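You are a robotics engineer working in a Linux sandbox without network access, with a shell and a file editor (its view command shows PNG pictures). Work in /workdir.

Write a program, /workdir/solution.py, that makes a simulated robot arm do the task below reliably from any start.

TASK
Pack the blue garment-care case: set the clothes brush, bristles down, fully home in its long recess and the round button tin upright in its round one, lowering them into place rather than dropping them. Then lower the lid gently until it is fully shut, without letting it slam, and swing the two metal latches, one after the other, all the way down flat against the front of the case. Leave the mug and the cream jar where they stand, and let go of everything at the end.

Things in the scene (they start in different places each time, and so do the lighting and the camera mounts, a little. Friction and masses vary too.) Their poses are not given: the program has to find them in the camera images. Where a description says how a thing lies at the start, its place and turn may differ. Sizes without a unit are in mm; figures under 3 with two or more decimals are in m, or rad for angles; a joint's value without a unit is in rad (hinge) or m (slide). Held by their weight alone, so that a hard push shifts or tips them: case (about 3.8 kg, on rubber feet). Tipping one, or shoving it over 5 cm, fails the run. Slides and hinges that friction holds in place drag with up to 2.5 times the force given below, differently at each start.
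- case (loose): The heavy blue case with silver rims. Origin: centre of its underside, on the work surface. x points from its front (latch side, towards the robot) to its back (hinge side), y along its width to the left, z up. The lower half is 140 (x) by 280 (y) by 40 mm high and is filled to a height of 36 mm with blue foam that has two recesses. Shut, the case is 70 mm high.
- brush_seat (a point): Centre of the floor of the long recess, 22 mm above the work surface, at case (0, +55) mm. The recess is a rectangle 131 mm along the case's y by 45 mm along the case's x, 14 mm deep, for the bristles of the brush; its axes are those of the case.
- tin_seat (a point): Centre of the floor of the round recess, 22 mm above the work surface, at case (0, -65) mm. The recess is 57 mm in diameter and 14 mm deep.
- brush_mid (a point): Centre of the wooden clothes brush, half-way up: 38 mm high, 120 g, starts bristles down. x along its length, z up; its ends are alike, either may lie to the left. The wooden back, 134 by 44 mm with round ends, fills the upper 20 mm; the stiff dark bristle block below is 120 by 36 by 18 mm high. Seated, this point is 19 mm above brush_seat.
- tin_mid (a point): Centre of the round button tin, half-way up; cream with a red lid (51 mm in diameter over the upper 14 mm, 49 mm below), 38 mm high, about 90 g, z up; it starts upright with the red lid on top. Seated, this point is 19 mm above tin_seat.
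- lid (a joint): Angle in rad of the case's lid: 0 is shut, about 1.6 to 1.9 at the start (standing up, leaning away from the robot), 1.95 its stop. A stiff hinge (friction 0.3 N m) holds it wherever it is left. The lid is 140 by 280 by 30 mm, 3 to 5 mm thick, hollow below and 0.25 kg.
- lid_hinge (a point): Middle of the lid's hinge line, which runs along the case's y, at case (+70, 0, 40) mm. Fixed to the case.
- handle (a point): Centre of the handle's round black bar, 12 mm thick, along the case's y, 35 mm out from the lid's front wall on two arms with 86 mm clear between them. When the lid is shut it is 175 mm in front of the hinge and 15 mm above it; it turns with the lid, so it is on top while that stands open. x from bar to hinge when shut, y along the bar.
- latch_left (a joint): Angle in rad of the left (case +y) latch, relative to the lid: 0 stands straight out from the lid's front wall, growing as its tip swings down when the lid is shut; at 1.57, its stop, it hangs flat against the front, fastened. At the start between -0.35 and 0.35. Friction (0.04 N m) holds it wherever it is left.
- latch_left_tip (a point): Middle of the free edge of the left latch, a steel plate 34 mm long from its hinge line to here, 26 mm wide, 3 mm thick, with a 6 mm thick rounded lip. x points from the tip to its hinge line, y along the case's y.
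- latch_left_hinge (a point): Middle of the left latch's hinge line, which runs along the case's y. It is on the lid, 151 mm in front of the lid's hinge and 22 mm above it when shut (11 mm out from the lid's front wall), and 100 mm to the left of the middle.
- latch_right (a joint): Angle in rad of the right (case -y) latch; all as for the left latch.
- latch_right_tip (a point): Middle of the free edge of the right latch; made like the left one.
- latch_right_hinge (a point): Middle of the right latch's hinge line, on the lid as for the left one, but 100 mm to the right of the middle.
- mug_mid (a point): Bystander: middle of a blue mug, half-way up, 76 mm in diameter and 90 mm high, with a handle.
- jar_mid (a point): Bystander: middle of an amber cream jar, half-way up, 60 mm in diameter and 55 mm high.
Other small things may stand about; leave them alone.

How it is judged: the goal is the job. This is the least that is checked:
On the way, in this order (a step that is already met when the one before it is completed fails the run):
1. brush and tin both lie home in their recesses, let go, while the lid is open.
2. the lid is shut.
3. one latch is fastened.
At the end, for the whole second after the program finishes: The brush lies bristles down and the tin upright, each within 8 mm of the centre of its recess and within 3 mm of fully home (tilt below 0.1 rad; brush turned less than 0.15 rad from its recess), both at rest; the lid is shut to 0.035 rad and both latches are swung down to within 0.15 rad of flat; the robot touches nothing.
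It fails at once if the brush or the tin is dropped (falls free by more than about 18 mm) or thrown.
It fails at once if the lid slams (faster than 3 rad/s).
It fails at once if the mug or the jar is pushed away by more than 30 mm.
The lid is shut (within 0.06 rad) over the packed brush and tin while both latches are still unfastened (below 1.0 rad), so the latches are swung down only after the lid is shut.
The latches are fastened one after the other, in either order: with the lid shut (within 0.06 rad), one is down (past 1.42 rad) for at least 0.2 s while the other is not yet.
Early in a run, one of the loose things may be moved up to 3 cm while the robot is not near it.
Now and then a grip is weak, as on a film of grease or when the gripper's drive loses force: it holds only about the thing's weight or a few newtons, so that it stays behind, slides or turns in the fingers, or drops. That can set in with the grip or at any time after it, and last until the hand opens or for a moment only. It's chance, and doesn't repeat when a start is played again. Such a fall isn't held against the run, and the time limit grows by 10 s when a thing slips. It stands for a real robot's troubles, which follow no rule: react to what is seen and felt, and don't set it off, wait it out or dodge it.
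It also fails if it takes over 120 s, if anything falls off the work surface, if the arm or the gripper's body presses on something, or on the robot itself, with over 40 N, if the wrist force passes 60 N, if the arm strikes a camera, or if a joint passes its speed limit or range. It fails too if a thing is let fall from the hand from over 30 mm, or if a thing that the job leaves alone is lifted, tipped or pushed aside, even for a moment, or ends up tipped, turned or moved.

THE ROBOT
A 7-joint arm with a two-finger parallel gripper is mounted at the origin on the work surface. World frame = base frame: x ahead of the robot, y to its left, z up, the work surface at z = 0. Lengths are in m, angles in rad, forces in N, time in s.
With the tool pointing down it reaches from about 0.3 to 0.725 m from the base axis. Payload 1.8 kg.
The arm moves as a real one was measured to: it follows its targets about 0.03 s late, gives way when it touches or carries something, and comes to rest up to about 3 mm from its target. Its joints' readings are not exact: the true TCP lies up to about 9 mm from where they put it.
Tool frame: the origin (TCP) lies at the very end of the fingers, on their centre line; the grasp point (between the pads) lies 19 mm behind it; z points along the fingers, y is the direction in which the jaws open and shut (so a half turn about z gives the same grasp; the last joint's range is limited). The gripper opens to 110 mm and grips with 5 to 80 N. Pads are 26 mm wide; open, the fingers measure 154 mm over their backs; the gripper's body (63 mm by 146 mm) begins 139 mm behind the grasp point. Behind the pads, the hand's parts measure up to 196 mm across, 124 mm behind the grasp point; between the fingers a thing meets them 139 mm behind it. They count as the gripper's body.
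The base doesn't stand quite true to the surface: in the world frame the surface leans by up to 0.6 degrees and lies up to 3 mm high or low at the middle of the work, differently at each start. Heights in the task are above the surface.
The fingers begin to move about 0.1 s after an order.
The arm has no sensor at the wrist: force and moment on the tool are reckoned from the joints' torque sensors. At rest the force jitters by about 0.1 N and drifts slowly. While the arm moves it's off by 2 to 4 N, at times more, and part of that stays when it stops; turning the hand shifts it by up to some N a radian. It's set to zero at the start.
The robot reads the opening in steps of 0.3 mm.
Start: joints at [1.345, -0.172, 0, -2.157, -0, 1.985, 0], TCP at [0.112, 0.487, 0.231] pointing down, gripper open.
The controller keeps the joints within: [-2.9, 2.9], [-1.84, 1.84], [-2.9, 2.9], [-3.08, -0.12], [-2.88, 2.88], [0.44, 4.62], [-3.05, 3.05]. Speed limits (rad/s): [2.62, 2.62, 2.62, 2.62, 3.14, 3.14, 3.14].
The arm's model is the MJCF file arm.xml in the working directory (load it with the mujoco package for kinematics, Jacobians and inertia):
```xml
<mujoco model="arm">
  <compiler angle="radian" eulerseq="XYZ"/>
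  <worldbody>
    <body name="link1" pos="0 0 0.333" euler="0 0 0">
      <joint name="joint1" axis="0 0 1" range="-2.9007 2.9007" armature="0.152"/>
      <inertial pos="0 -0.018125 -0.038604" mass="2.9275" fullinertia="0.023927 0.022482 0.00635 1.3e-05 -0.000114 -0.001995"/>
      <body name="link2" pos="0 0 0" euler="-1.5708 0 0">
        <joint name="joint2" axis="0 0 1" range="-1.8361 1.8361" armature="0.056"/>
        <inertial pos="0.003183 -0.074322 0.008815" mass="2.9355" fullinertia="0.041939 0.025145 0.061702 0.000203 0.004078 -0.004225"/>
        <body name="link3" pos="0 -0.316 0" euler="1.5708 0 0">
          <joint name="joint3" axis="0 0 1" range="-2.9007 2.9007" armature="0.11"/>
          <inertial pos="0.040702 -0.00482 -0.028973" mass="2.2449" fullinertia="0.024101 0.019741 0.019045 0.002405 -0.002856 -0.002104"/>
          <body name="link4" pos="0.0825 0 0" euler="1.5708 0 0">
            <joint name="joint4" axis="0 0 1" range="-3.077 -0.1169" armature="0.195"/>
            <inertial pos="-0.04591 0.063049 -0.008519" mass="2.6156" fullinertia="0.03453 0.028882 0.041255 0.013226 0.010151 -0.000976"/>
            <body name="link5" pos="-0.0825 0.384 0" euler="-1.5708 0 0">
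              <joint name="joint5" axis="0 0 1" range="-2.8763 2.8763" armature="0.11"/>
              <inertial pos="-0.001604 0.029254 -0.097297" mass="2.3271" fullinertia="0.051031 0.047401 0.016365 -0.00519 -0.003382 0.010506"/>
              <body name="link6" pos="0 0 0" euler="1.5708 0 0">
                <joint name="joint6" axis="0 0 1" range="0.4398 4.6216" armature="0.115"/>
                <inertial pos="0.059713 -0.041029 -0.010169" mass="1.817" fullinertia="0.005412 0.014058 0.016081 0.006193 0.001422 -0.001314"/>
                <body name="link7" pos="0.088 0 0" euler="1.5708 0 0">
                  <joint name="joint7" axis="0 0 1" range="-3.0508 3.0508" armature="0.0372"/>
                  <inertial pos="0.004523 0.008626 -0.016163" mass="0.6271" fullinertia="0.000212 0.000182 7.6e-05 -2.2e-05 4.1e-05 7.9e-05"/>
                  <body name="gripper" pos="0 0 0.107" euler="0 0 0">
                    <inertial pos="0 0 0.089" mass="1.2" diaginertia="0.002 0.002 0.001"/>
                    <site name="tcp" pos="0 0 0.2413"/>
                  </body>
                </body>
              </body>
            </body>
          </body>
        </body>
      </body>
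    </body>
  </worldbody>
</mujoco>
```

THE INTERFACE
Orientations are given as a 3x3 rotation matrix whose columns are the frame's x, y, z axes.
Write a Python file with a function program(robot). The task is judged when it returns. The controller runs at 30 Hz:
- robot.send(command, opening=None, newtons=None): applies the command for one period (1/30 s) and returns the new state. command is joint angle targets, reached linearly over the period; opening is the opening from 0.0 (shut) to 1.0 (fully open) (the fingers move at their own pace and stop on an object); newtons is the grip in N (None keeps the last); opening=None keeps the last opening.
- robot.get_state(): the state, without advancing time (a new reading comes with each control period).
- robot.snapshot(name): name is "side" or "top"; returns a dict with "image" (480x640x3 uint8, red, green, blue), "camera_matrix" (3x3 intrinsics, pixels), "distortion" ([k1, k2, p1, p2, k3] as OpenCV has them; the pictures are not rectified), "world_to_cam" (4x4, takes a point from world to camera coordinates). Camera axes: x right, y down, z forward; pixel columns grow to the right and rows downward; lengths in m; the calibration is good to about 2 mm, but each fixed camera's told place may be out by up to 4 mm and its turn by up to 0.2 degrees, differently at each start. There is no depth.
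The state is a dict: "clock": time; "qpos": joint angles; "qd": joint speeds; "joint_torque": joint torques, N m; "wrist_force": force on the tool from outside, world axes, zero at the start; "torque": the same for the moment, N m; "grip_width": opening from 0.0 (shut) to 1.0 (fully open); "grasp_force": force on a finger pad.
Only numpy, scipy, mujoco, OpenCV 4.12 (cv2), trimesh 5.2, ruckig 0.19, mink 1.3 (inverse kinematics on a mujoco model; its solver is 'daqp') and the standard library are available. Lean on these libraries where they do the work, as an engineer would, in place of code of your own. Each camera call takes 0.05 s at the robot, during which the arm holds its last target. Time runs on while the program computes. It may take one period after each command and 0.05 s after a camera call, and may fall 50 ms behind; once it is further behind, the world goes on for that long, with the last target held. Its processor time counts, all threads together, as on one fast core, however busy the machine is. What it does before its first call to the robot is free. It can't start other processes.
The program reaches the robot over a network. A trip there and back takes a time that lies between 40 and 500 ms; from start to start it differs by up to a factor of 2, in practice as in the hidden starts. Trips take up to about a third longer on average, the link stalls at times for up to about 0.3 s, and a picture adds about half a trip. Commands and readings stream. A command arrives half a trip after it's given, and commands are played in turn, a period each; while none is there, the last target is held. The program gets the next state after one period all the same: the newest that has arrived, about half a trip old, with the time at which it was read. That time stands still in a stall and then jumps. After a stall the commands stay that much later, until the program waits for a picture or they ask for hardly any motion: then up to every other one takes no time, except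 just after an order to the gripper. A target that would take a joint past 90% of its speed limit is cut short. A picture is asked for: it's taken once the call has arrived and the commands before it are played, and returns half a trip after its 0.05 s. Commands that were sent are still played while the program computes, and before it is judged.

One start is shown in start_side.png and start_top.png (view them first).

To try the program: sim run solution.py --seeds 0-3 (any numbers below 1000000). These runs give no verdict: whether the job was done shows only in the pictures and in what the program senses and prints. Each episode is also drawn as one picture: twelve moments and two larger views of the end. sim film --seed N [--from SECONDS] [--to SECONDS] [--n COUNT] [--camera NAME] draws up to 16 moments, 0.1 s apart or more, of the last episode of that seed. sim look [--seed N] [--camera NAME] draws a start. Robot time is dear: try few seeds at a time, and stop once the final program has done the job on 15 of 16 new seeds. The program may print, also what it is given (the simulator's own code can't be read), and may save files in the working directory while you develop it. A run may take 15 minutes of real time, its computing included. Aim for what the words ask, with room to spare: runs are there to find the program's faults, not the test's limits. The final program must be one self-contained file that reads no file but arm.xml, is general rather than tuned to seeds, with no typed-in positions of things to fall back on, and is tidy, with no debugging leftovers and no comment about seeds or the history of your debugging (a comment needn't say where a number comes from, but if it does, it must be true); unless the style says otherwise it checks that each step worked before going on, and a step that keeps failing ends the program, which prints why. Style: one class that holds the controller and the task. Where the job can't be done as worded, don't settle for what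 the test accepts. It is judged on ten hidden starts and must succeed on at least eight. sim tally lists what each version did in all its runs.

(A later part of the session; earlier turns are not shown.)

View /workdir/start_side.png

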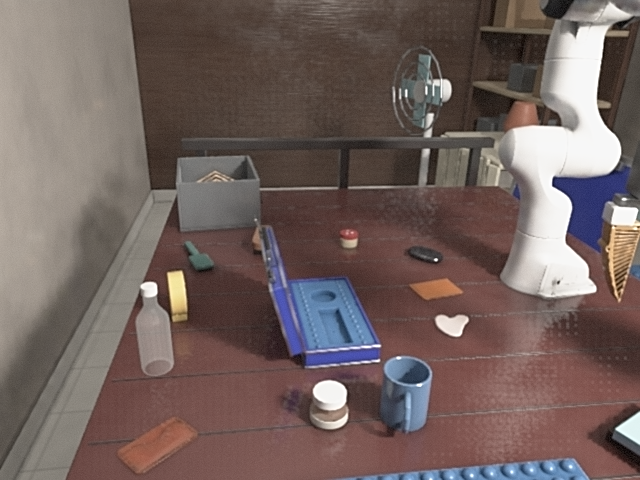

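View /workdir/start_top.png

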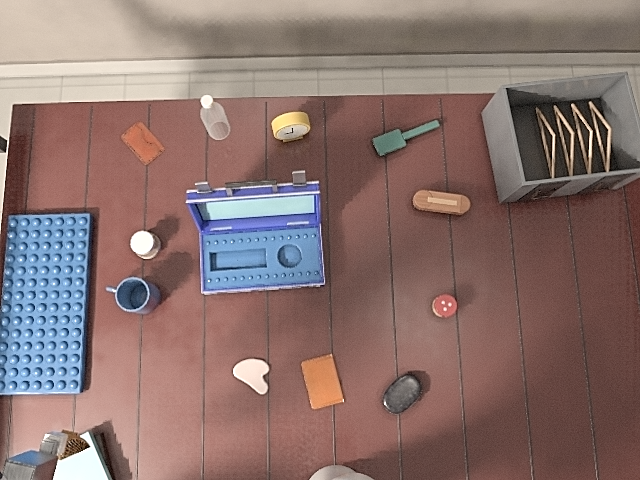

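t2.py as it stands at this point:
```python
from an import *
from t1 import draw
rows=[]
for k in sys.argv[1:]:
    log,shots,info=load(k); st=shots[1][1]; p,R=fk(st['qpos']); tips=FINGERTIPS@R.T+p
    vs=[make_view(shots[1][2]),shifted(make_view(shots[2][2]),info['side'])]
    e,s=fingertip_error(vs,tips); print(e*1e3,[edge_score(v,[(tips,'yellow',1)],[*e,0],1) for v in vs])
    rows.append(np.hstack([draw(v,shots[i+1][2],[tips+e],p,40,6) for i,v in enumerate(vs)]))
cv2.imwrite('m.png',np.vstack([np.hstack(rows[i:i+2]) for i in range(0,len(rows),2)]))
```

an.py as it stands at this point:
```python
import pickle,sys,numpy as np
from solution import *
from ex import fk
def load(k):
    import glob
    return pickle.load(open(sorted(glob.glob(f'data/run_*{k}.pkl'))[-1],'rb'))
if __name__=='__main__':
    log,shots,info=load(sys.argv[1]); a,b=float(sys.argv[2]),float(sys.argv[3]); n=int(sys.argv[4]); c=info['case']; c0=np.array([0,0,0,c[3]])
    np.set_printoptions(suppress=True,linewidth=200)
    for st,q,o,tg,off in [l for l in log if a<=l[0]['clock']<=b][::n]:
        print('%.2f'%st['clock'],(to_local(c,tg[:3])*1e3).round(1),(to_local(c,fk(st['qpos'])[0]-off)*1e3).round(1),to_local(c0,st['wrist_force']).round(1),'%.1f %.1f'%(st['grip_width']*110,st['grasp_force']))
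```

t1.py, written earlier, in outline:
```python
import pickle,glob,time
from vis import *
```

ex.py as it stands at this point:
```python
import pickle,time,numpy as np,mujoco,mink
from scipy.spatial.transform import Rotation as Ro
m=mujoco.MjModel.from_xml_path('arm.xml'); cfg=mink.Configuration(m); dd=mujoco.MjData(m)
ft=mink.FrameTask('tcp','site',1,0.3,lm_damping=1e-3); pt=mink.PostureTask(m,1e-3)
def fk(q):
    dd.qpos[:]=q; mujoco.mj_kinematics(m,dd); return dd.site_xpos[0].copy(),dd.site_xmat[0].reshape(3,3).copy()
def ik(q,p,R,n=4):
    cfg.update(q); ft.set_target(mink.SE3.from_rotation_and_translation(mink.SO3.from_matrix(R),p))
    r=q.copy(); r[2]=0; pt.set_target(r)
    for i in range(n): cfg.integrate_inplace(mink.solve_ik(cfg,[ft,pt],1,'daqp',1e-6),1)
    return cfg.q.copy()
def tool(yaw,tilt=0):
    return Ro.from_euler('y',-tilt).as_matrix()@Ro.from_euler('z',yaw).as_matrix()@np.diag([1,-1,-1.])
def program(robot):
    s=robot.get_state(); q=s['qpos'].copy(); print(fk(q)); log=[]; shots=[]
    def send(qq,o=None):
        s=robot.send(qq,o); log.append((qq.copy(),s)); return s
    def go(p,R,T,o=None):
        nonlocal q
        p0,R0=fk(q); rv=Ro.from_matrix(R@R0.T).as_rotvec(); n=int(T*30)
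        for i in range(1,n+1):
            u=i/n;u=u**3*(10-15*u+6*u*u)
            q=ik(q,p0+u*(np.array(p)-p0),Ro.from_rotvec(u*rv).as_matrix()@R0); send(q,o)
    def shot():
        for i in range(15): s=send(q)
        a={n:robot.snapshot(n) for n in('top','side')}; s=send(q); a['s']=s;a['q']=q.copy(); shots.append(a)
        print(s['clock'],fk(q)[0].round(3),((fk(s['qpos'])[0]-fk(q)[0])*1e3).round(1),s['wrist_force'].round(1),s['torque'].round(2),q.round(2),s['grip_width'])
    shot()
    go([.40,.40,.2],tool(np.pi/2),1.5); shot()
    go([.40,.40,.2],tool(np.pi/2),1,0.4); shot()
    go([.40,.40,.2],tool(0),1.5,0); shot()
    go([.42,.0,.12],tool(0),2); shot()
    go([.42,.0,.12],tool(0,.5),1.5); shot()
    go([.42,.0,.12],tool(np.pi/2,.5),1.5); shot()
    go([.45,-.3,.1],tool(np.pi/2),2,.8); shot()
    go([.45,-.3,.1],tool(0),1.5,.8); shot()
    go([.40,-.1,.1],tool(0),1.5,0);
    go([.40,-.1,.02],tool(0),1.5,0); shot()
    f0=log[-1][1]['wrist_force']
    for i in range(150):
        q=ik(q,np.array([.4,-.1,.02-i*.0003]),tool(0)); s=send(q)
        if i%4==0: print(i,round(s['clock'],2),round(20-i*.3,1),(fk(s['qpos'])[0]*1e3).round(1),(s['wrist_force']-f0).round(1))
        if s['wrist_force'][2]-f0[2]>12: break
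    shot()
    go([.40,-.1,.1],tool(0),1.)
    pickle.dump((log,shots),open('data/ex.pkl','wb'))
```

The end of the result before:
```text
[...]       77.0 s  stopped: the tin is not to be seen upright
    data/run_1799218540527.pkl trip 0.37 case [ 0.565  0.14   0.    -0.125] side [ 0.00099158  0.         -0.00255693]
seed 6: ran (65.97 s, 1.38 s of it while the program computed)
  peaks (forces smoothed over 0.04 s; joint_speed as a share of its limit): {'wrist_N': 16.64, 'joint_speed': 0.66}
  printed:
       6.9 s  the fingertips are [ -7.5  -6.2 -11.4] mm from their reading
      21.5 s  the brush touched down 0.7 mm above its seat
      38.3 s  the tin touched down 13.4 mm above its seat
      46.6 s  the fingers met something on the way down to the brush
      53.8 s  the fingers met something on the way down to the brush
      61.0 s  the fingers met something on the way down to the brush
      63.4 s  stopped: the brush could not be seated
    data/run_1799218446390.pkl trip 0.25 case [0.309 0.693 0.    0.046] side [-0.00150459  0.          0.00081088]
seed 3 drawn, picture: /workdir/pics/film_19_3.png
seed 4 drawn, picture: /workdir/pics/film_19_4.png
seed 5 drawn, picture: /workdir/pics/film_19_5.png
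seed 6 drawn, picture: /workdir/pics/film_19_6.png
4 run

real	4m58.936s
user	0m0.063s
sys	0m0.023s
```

```bash
cd /workdir; python t2.py 2922 4054 0527 6390; cp m.png m2.png; cat > t4.py <<'E'
from an import *
from t1 import draw
rows=[]
for k in sys.argv[1:]:
    log,shots,info=load(k); row=[]
    for i in range(5,len(shots)):
        n,st,a,c=shots[i]
        if len(row)>=4 or not(n=='side' or shots[i-1][0]=='side'): continue
        v=make_view(a); p,R=fk(st['qpos']); p=p-info['offset']
        if n=='side': v=shifted(v,info['side']); row.append(draw(v,a,[to_world(c,o[0]) for o in FOAM_OUTLINES[1:]]+[FINGERTIPS@R.T+p],p,40,6))
        else: row.append(draw(v,a,[to_world(c,o[0]) for o in FOAM_OUTLINES],c[:3]+[0,0,.04],80,3))
    rows.append(np.hstack(row))
cv2.imwrite('m.png',np.vstack(rows))
E
python t4.py 2922 4054 0527 6390
```

View /workdir/m2.png

View /workdir/m.png

```text
[-1.40457938  1.62015362  0.28341505] [np.float32(0.54511005), np.float32(0.87318826)]
[-3.29473454 16.7837853   2.02079687] [np.float32(0.55069363), np.float32(0.81840134)]
[ -5.44044991 -10.29021798 -12.76759233] [np.float32(0.6180143), np.float32(0.8312804)]
[ -7.44805462  -6.15932757 -11.41446514] [np.float32(0.5340342), np.float32(0.6736319)]
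```

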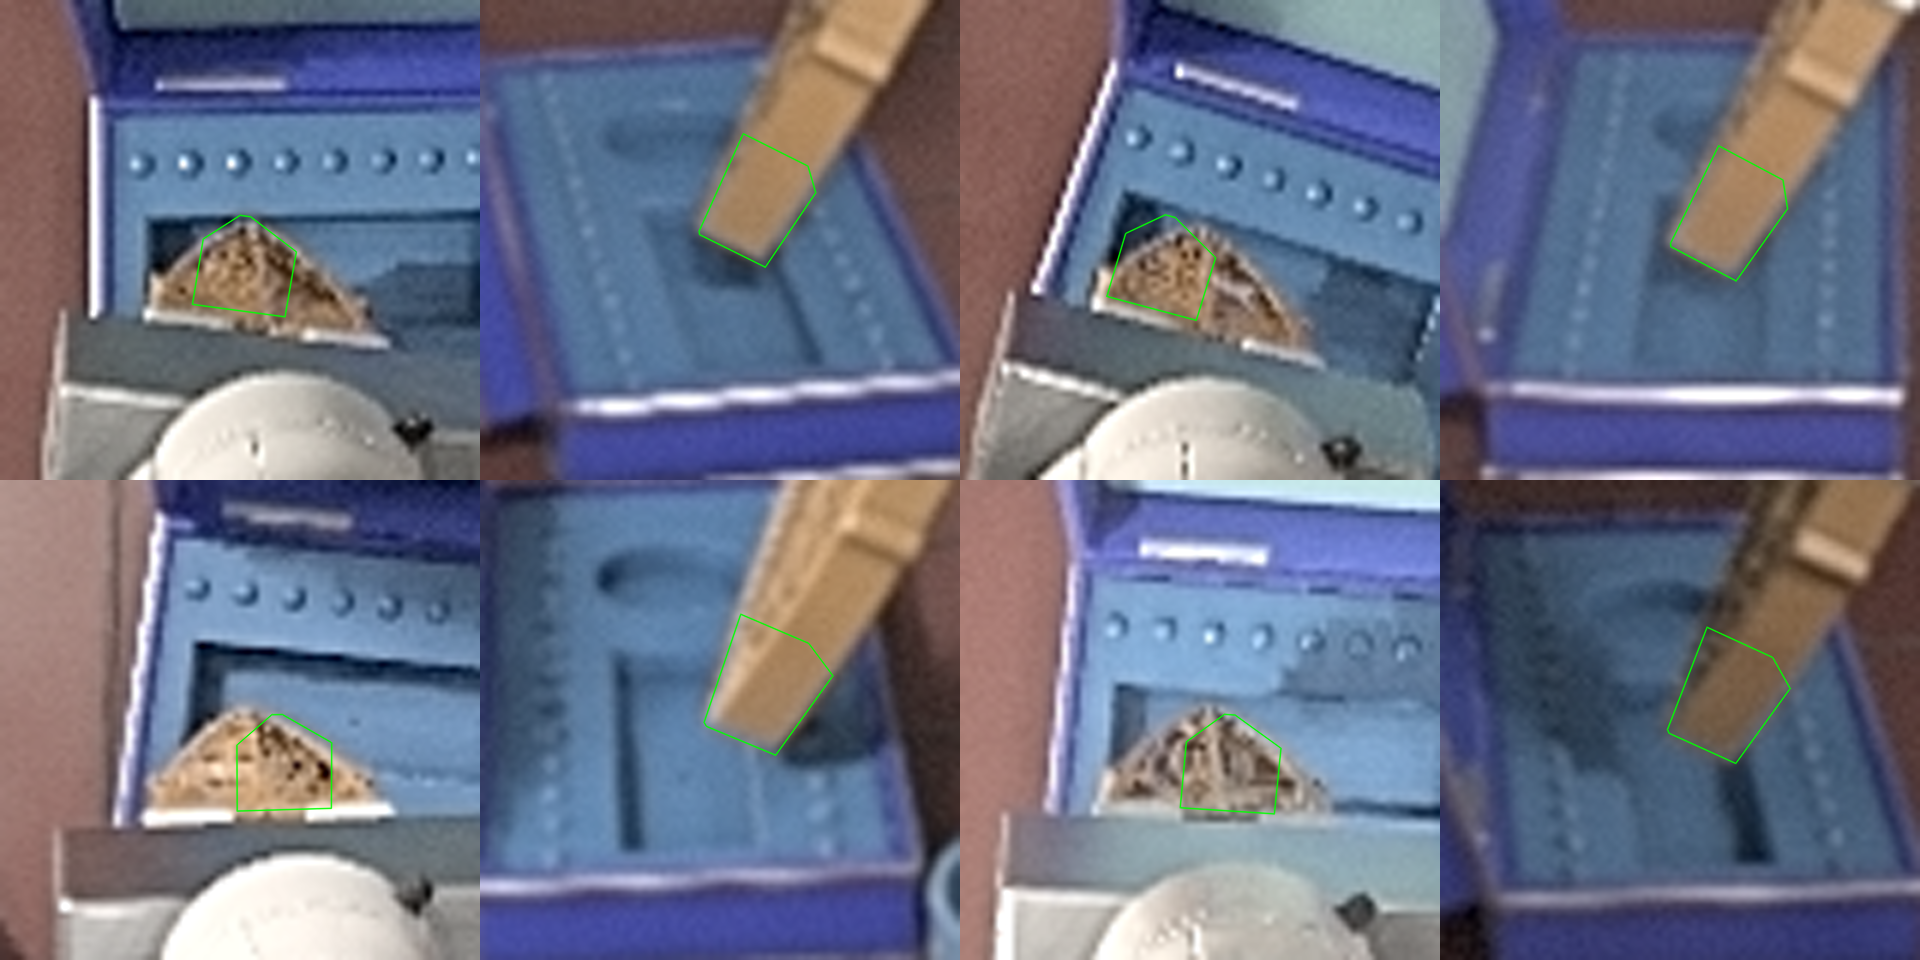

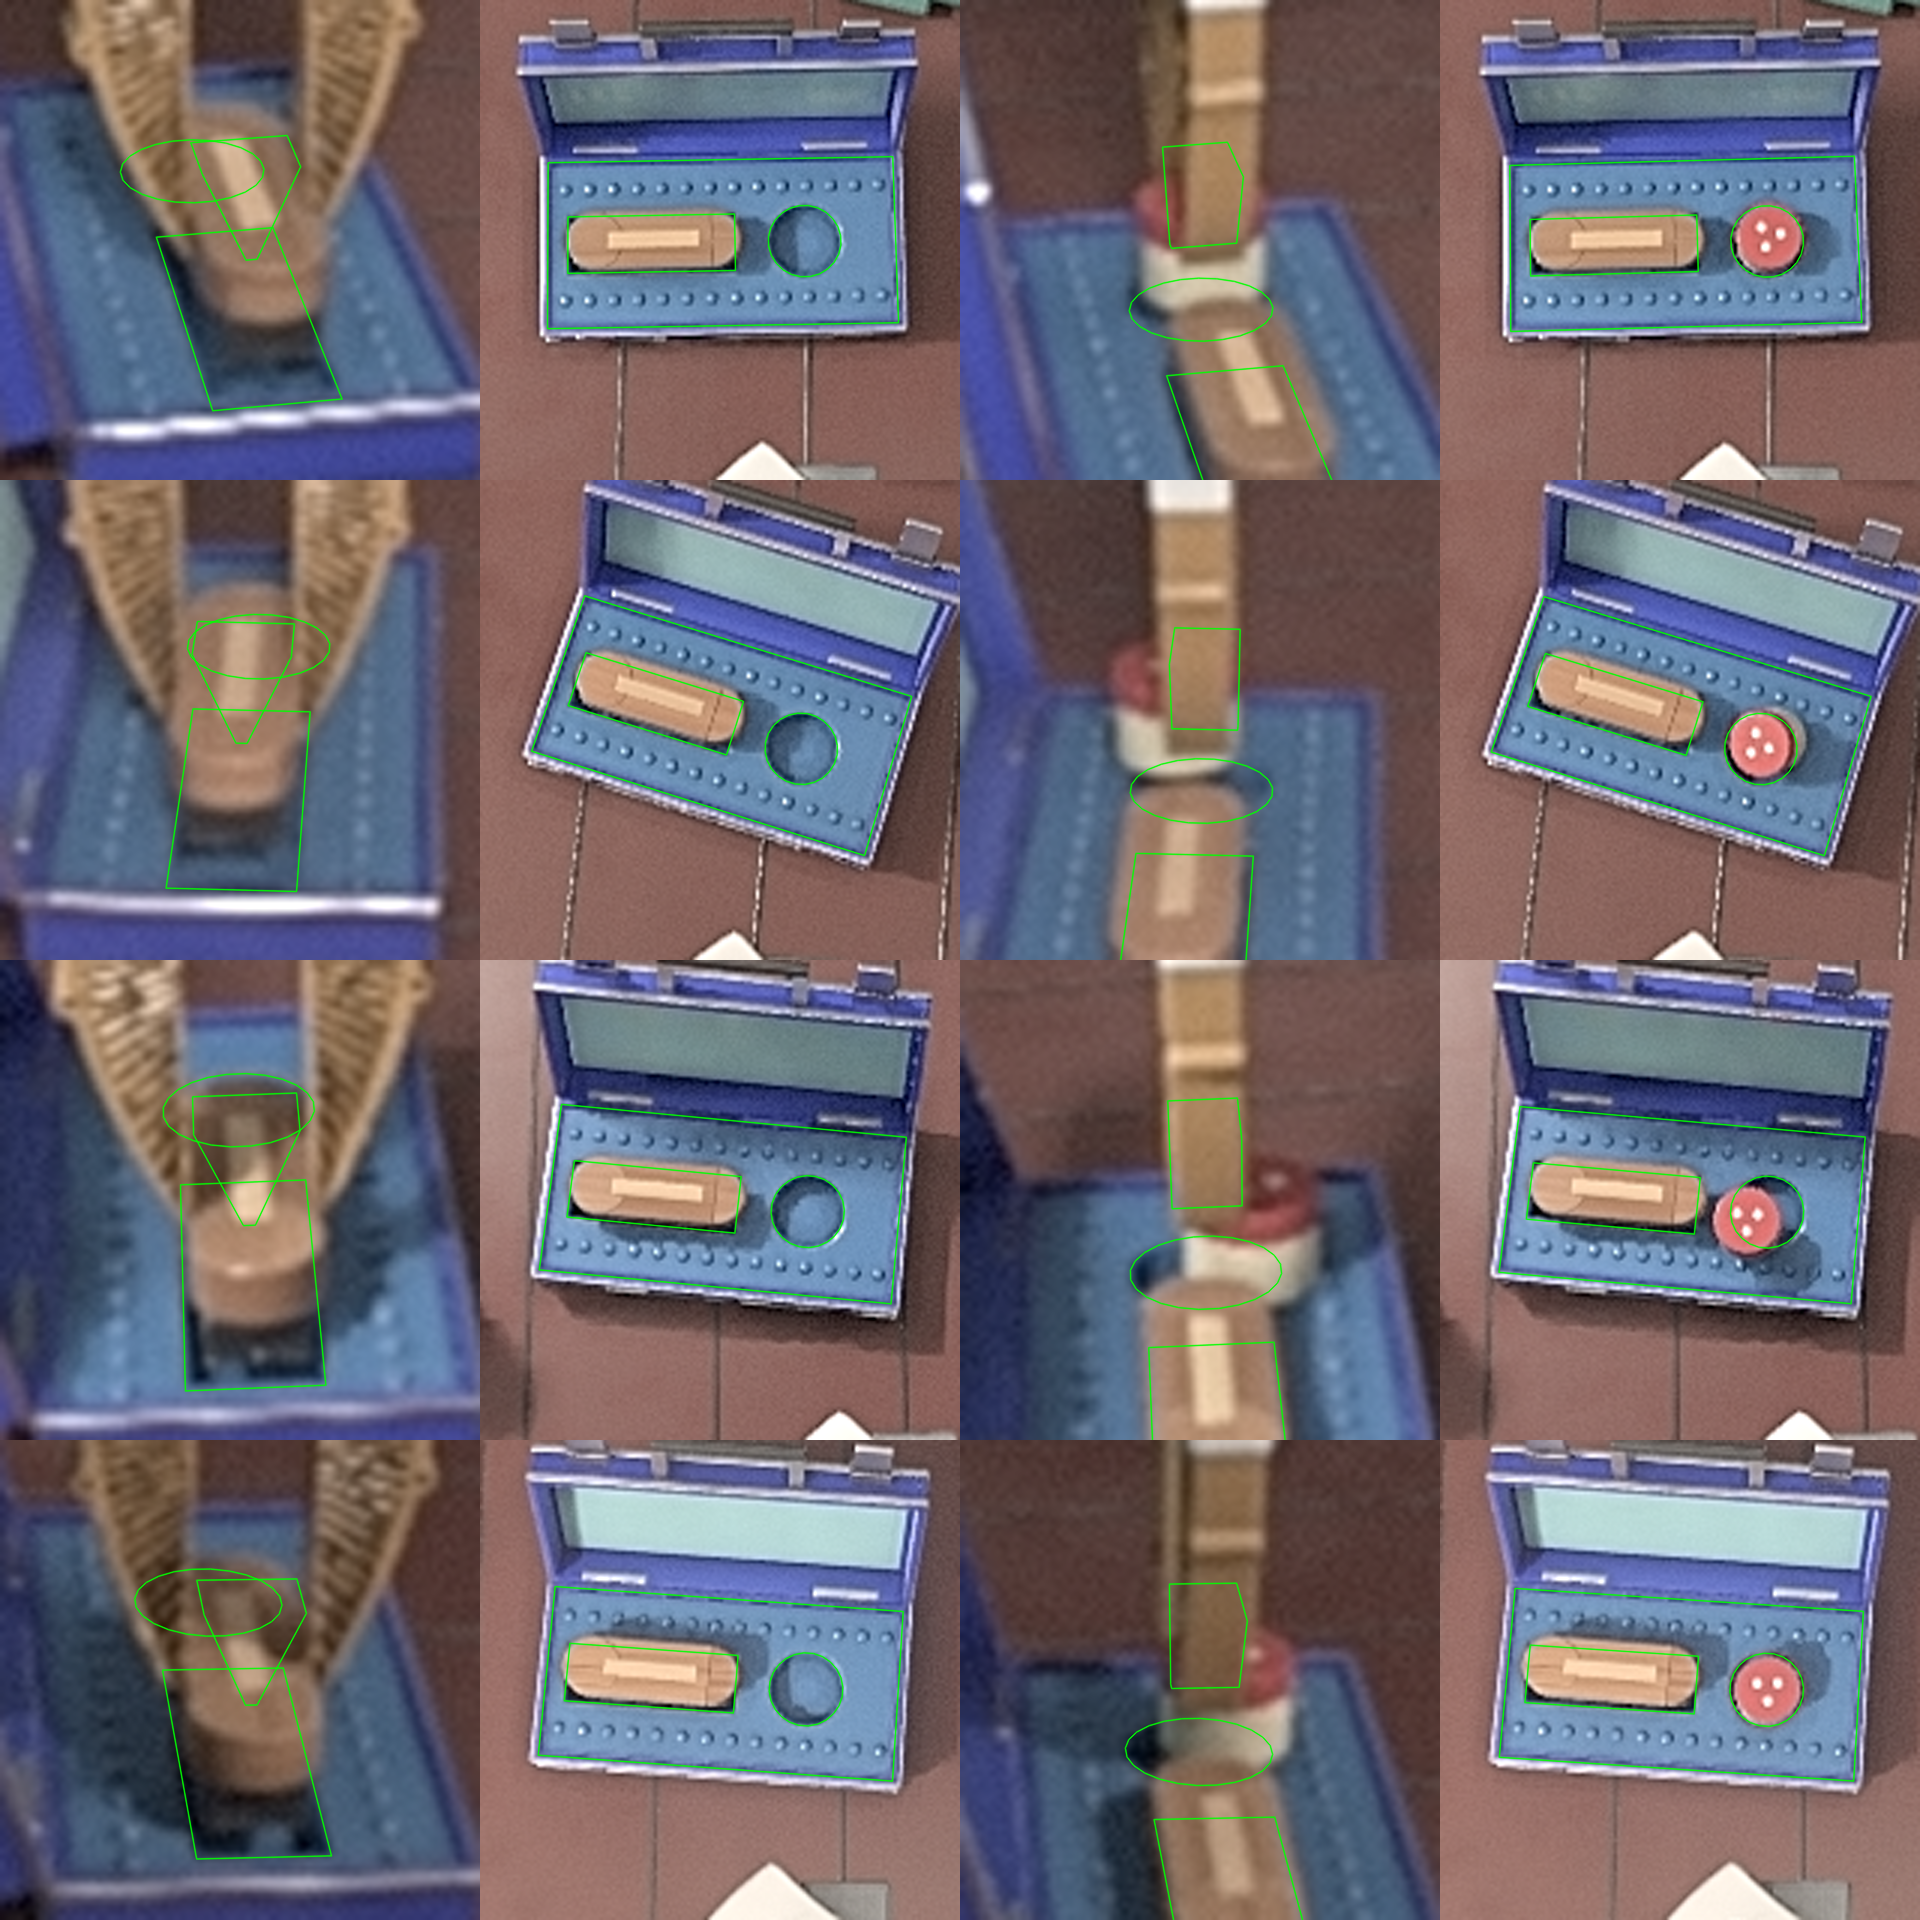

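```bash
cd /workdir; sim film --seed 4 --camera top --from 18 --to 22 --n 6;  sim film --seed 3 --camera top --from 17 --to 20 --n 4; cat > t5.py <<'E'
from an import *
from t1 import draw
log,sh=pickle.load(open('data/ex.pkl','rb'))
# finger profile from the close side views
for prof in([(0,.002),(.035,.0175)],):
  for i in(6,):
    v=make_view(sh[i]['side']);p,R=fk(sh[i]['s']['qpos'])
    def hull(u): return np.vstack([box((-.013,.013),(-w,w),(-z,)) for z,w in((0,u[3]),(.04,u[4]),(.08,u[5]))])@R.T+p+[u[0],0,u[1]]
    u=maximise(lambda u:edge_score(v,[(hull(u),'yellow',1)],[0,0,0,0]),[0,-.006,0,.002,.019,.033],[.001]*6);u=maximise(lambda u:edge_score(v,[(hull(u),'yellow',1)],[0,0,0,0]),u,[.001]*6);print(u*1e3)
v=make_view(sh[2]['side']);p,R=fk(sh[2]['s']['qpos']);g=sh[2]['s']['grip_width']*.055
def hull(u,s): return np.vstack([box((-.013,.013),(s*g,s*(g+w)),(-z,)) for z,w in((0,u[2]),(.04,u[3]),(.08,u[4]))])@R.T+p+[u[0],0,u[1]]
u=[0,-.006,.002,.019,.033]
for k in range(3): u=maximise(lambda u:edge_score(v,[(hull(u,s),'yellow',1) for s in(1,-1)],[0,0,0,0]),u,[.001]*5)
print(u*1e3); cv2.imwrite('m.png',draw(v,sh[2]['side'],[hull(u,1),hull(u,-1)],p+[0,0,.05],50,8))
E
python t5.py
```

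```text
picture: /workdir/pics/part_0_4.png
picture: /workdir/pics/part_1_3.png
[-2.93507929 -5.49729496 -3.98073791  3.02826891 23.89606138 34.10935469]
[-4.00780792 -6.31376579  4.91154555 21.40609864 35.37729893]
```

View /workdir/pics/part_0_4.png

View /workdir/pics/part_1_3.png

View /workdir/m.png

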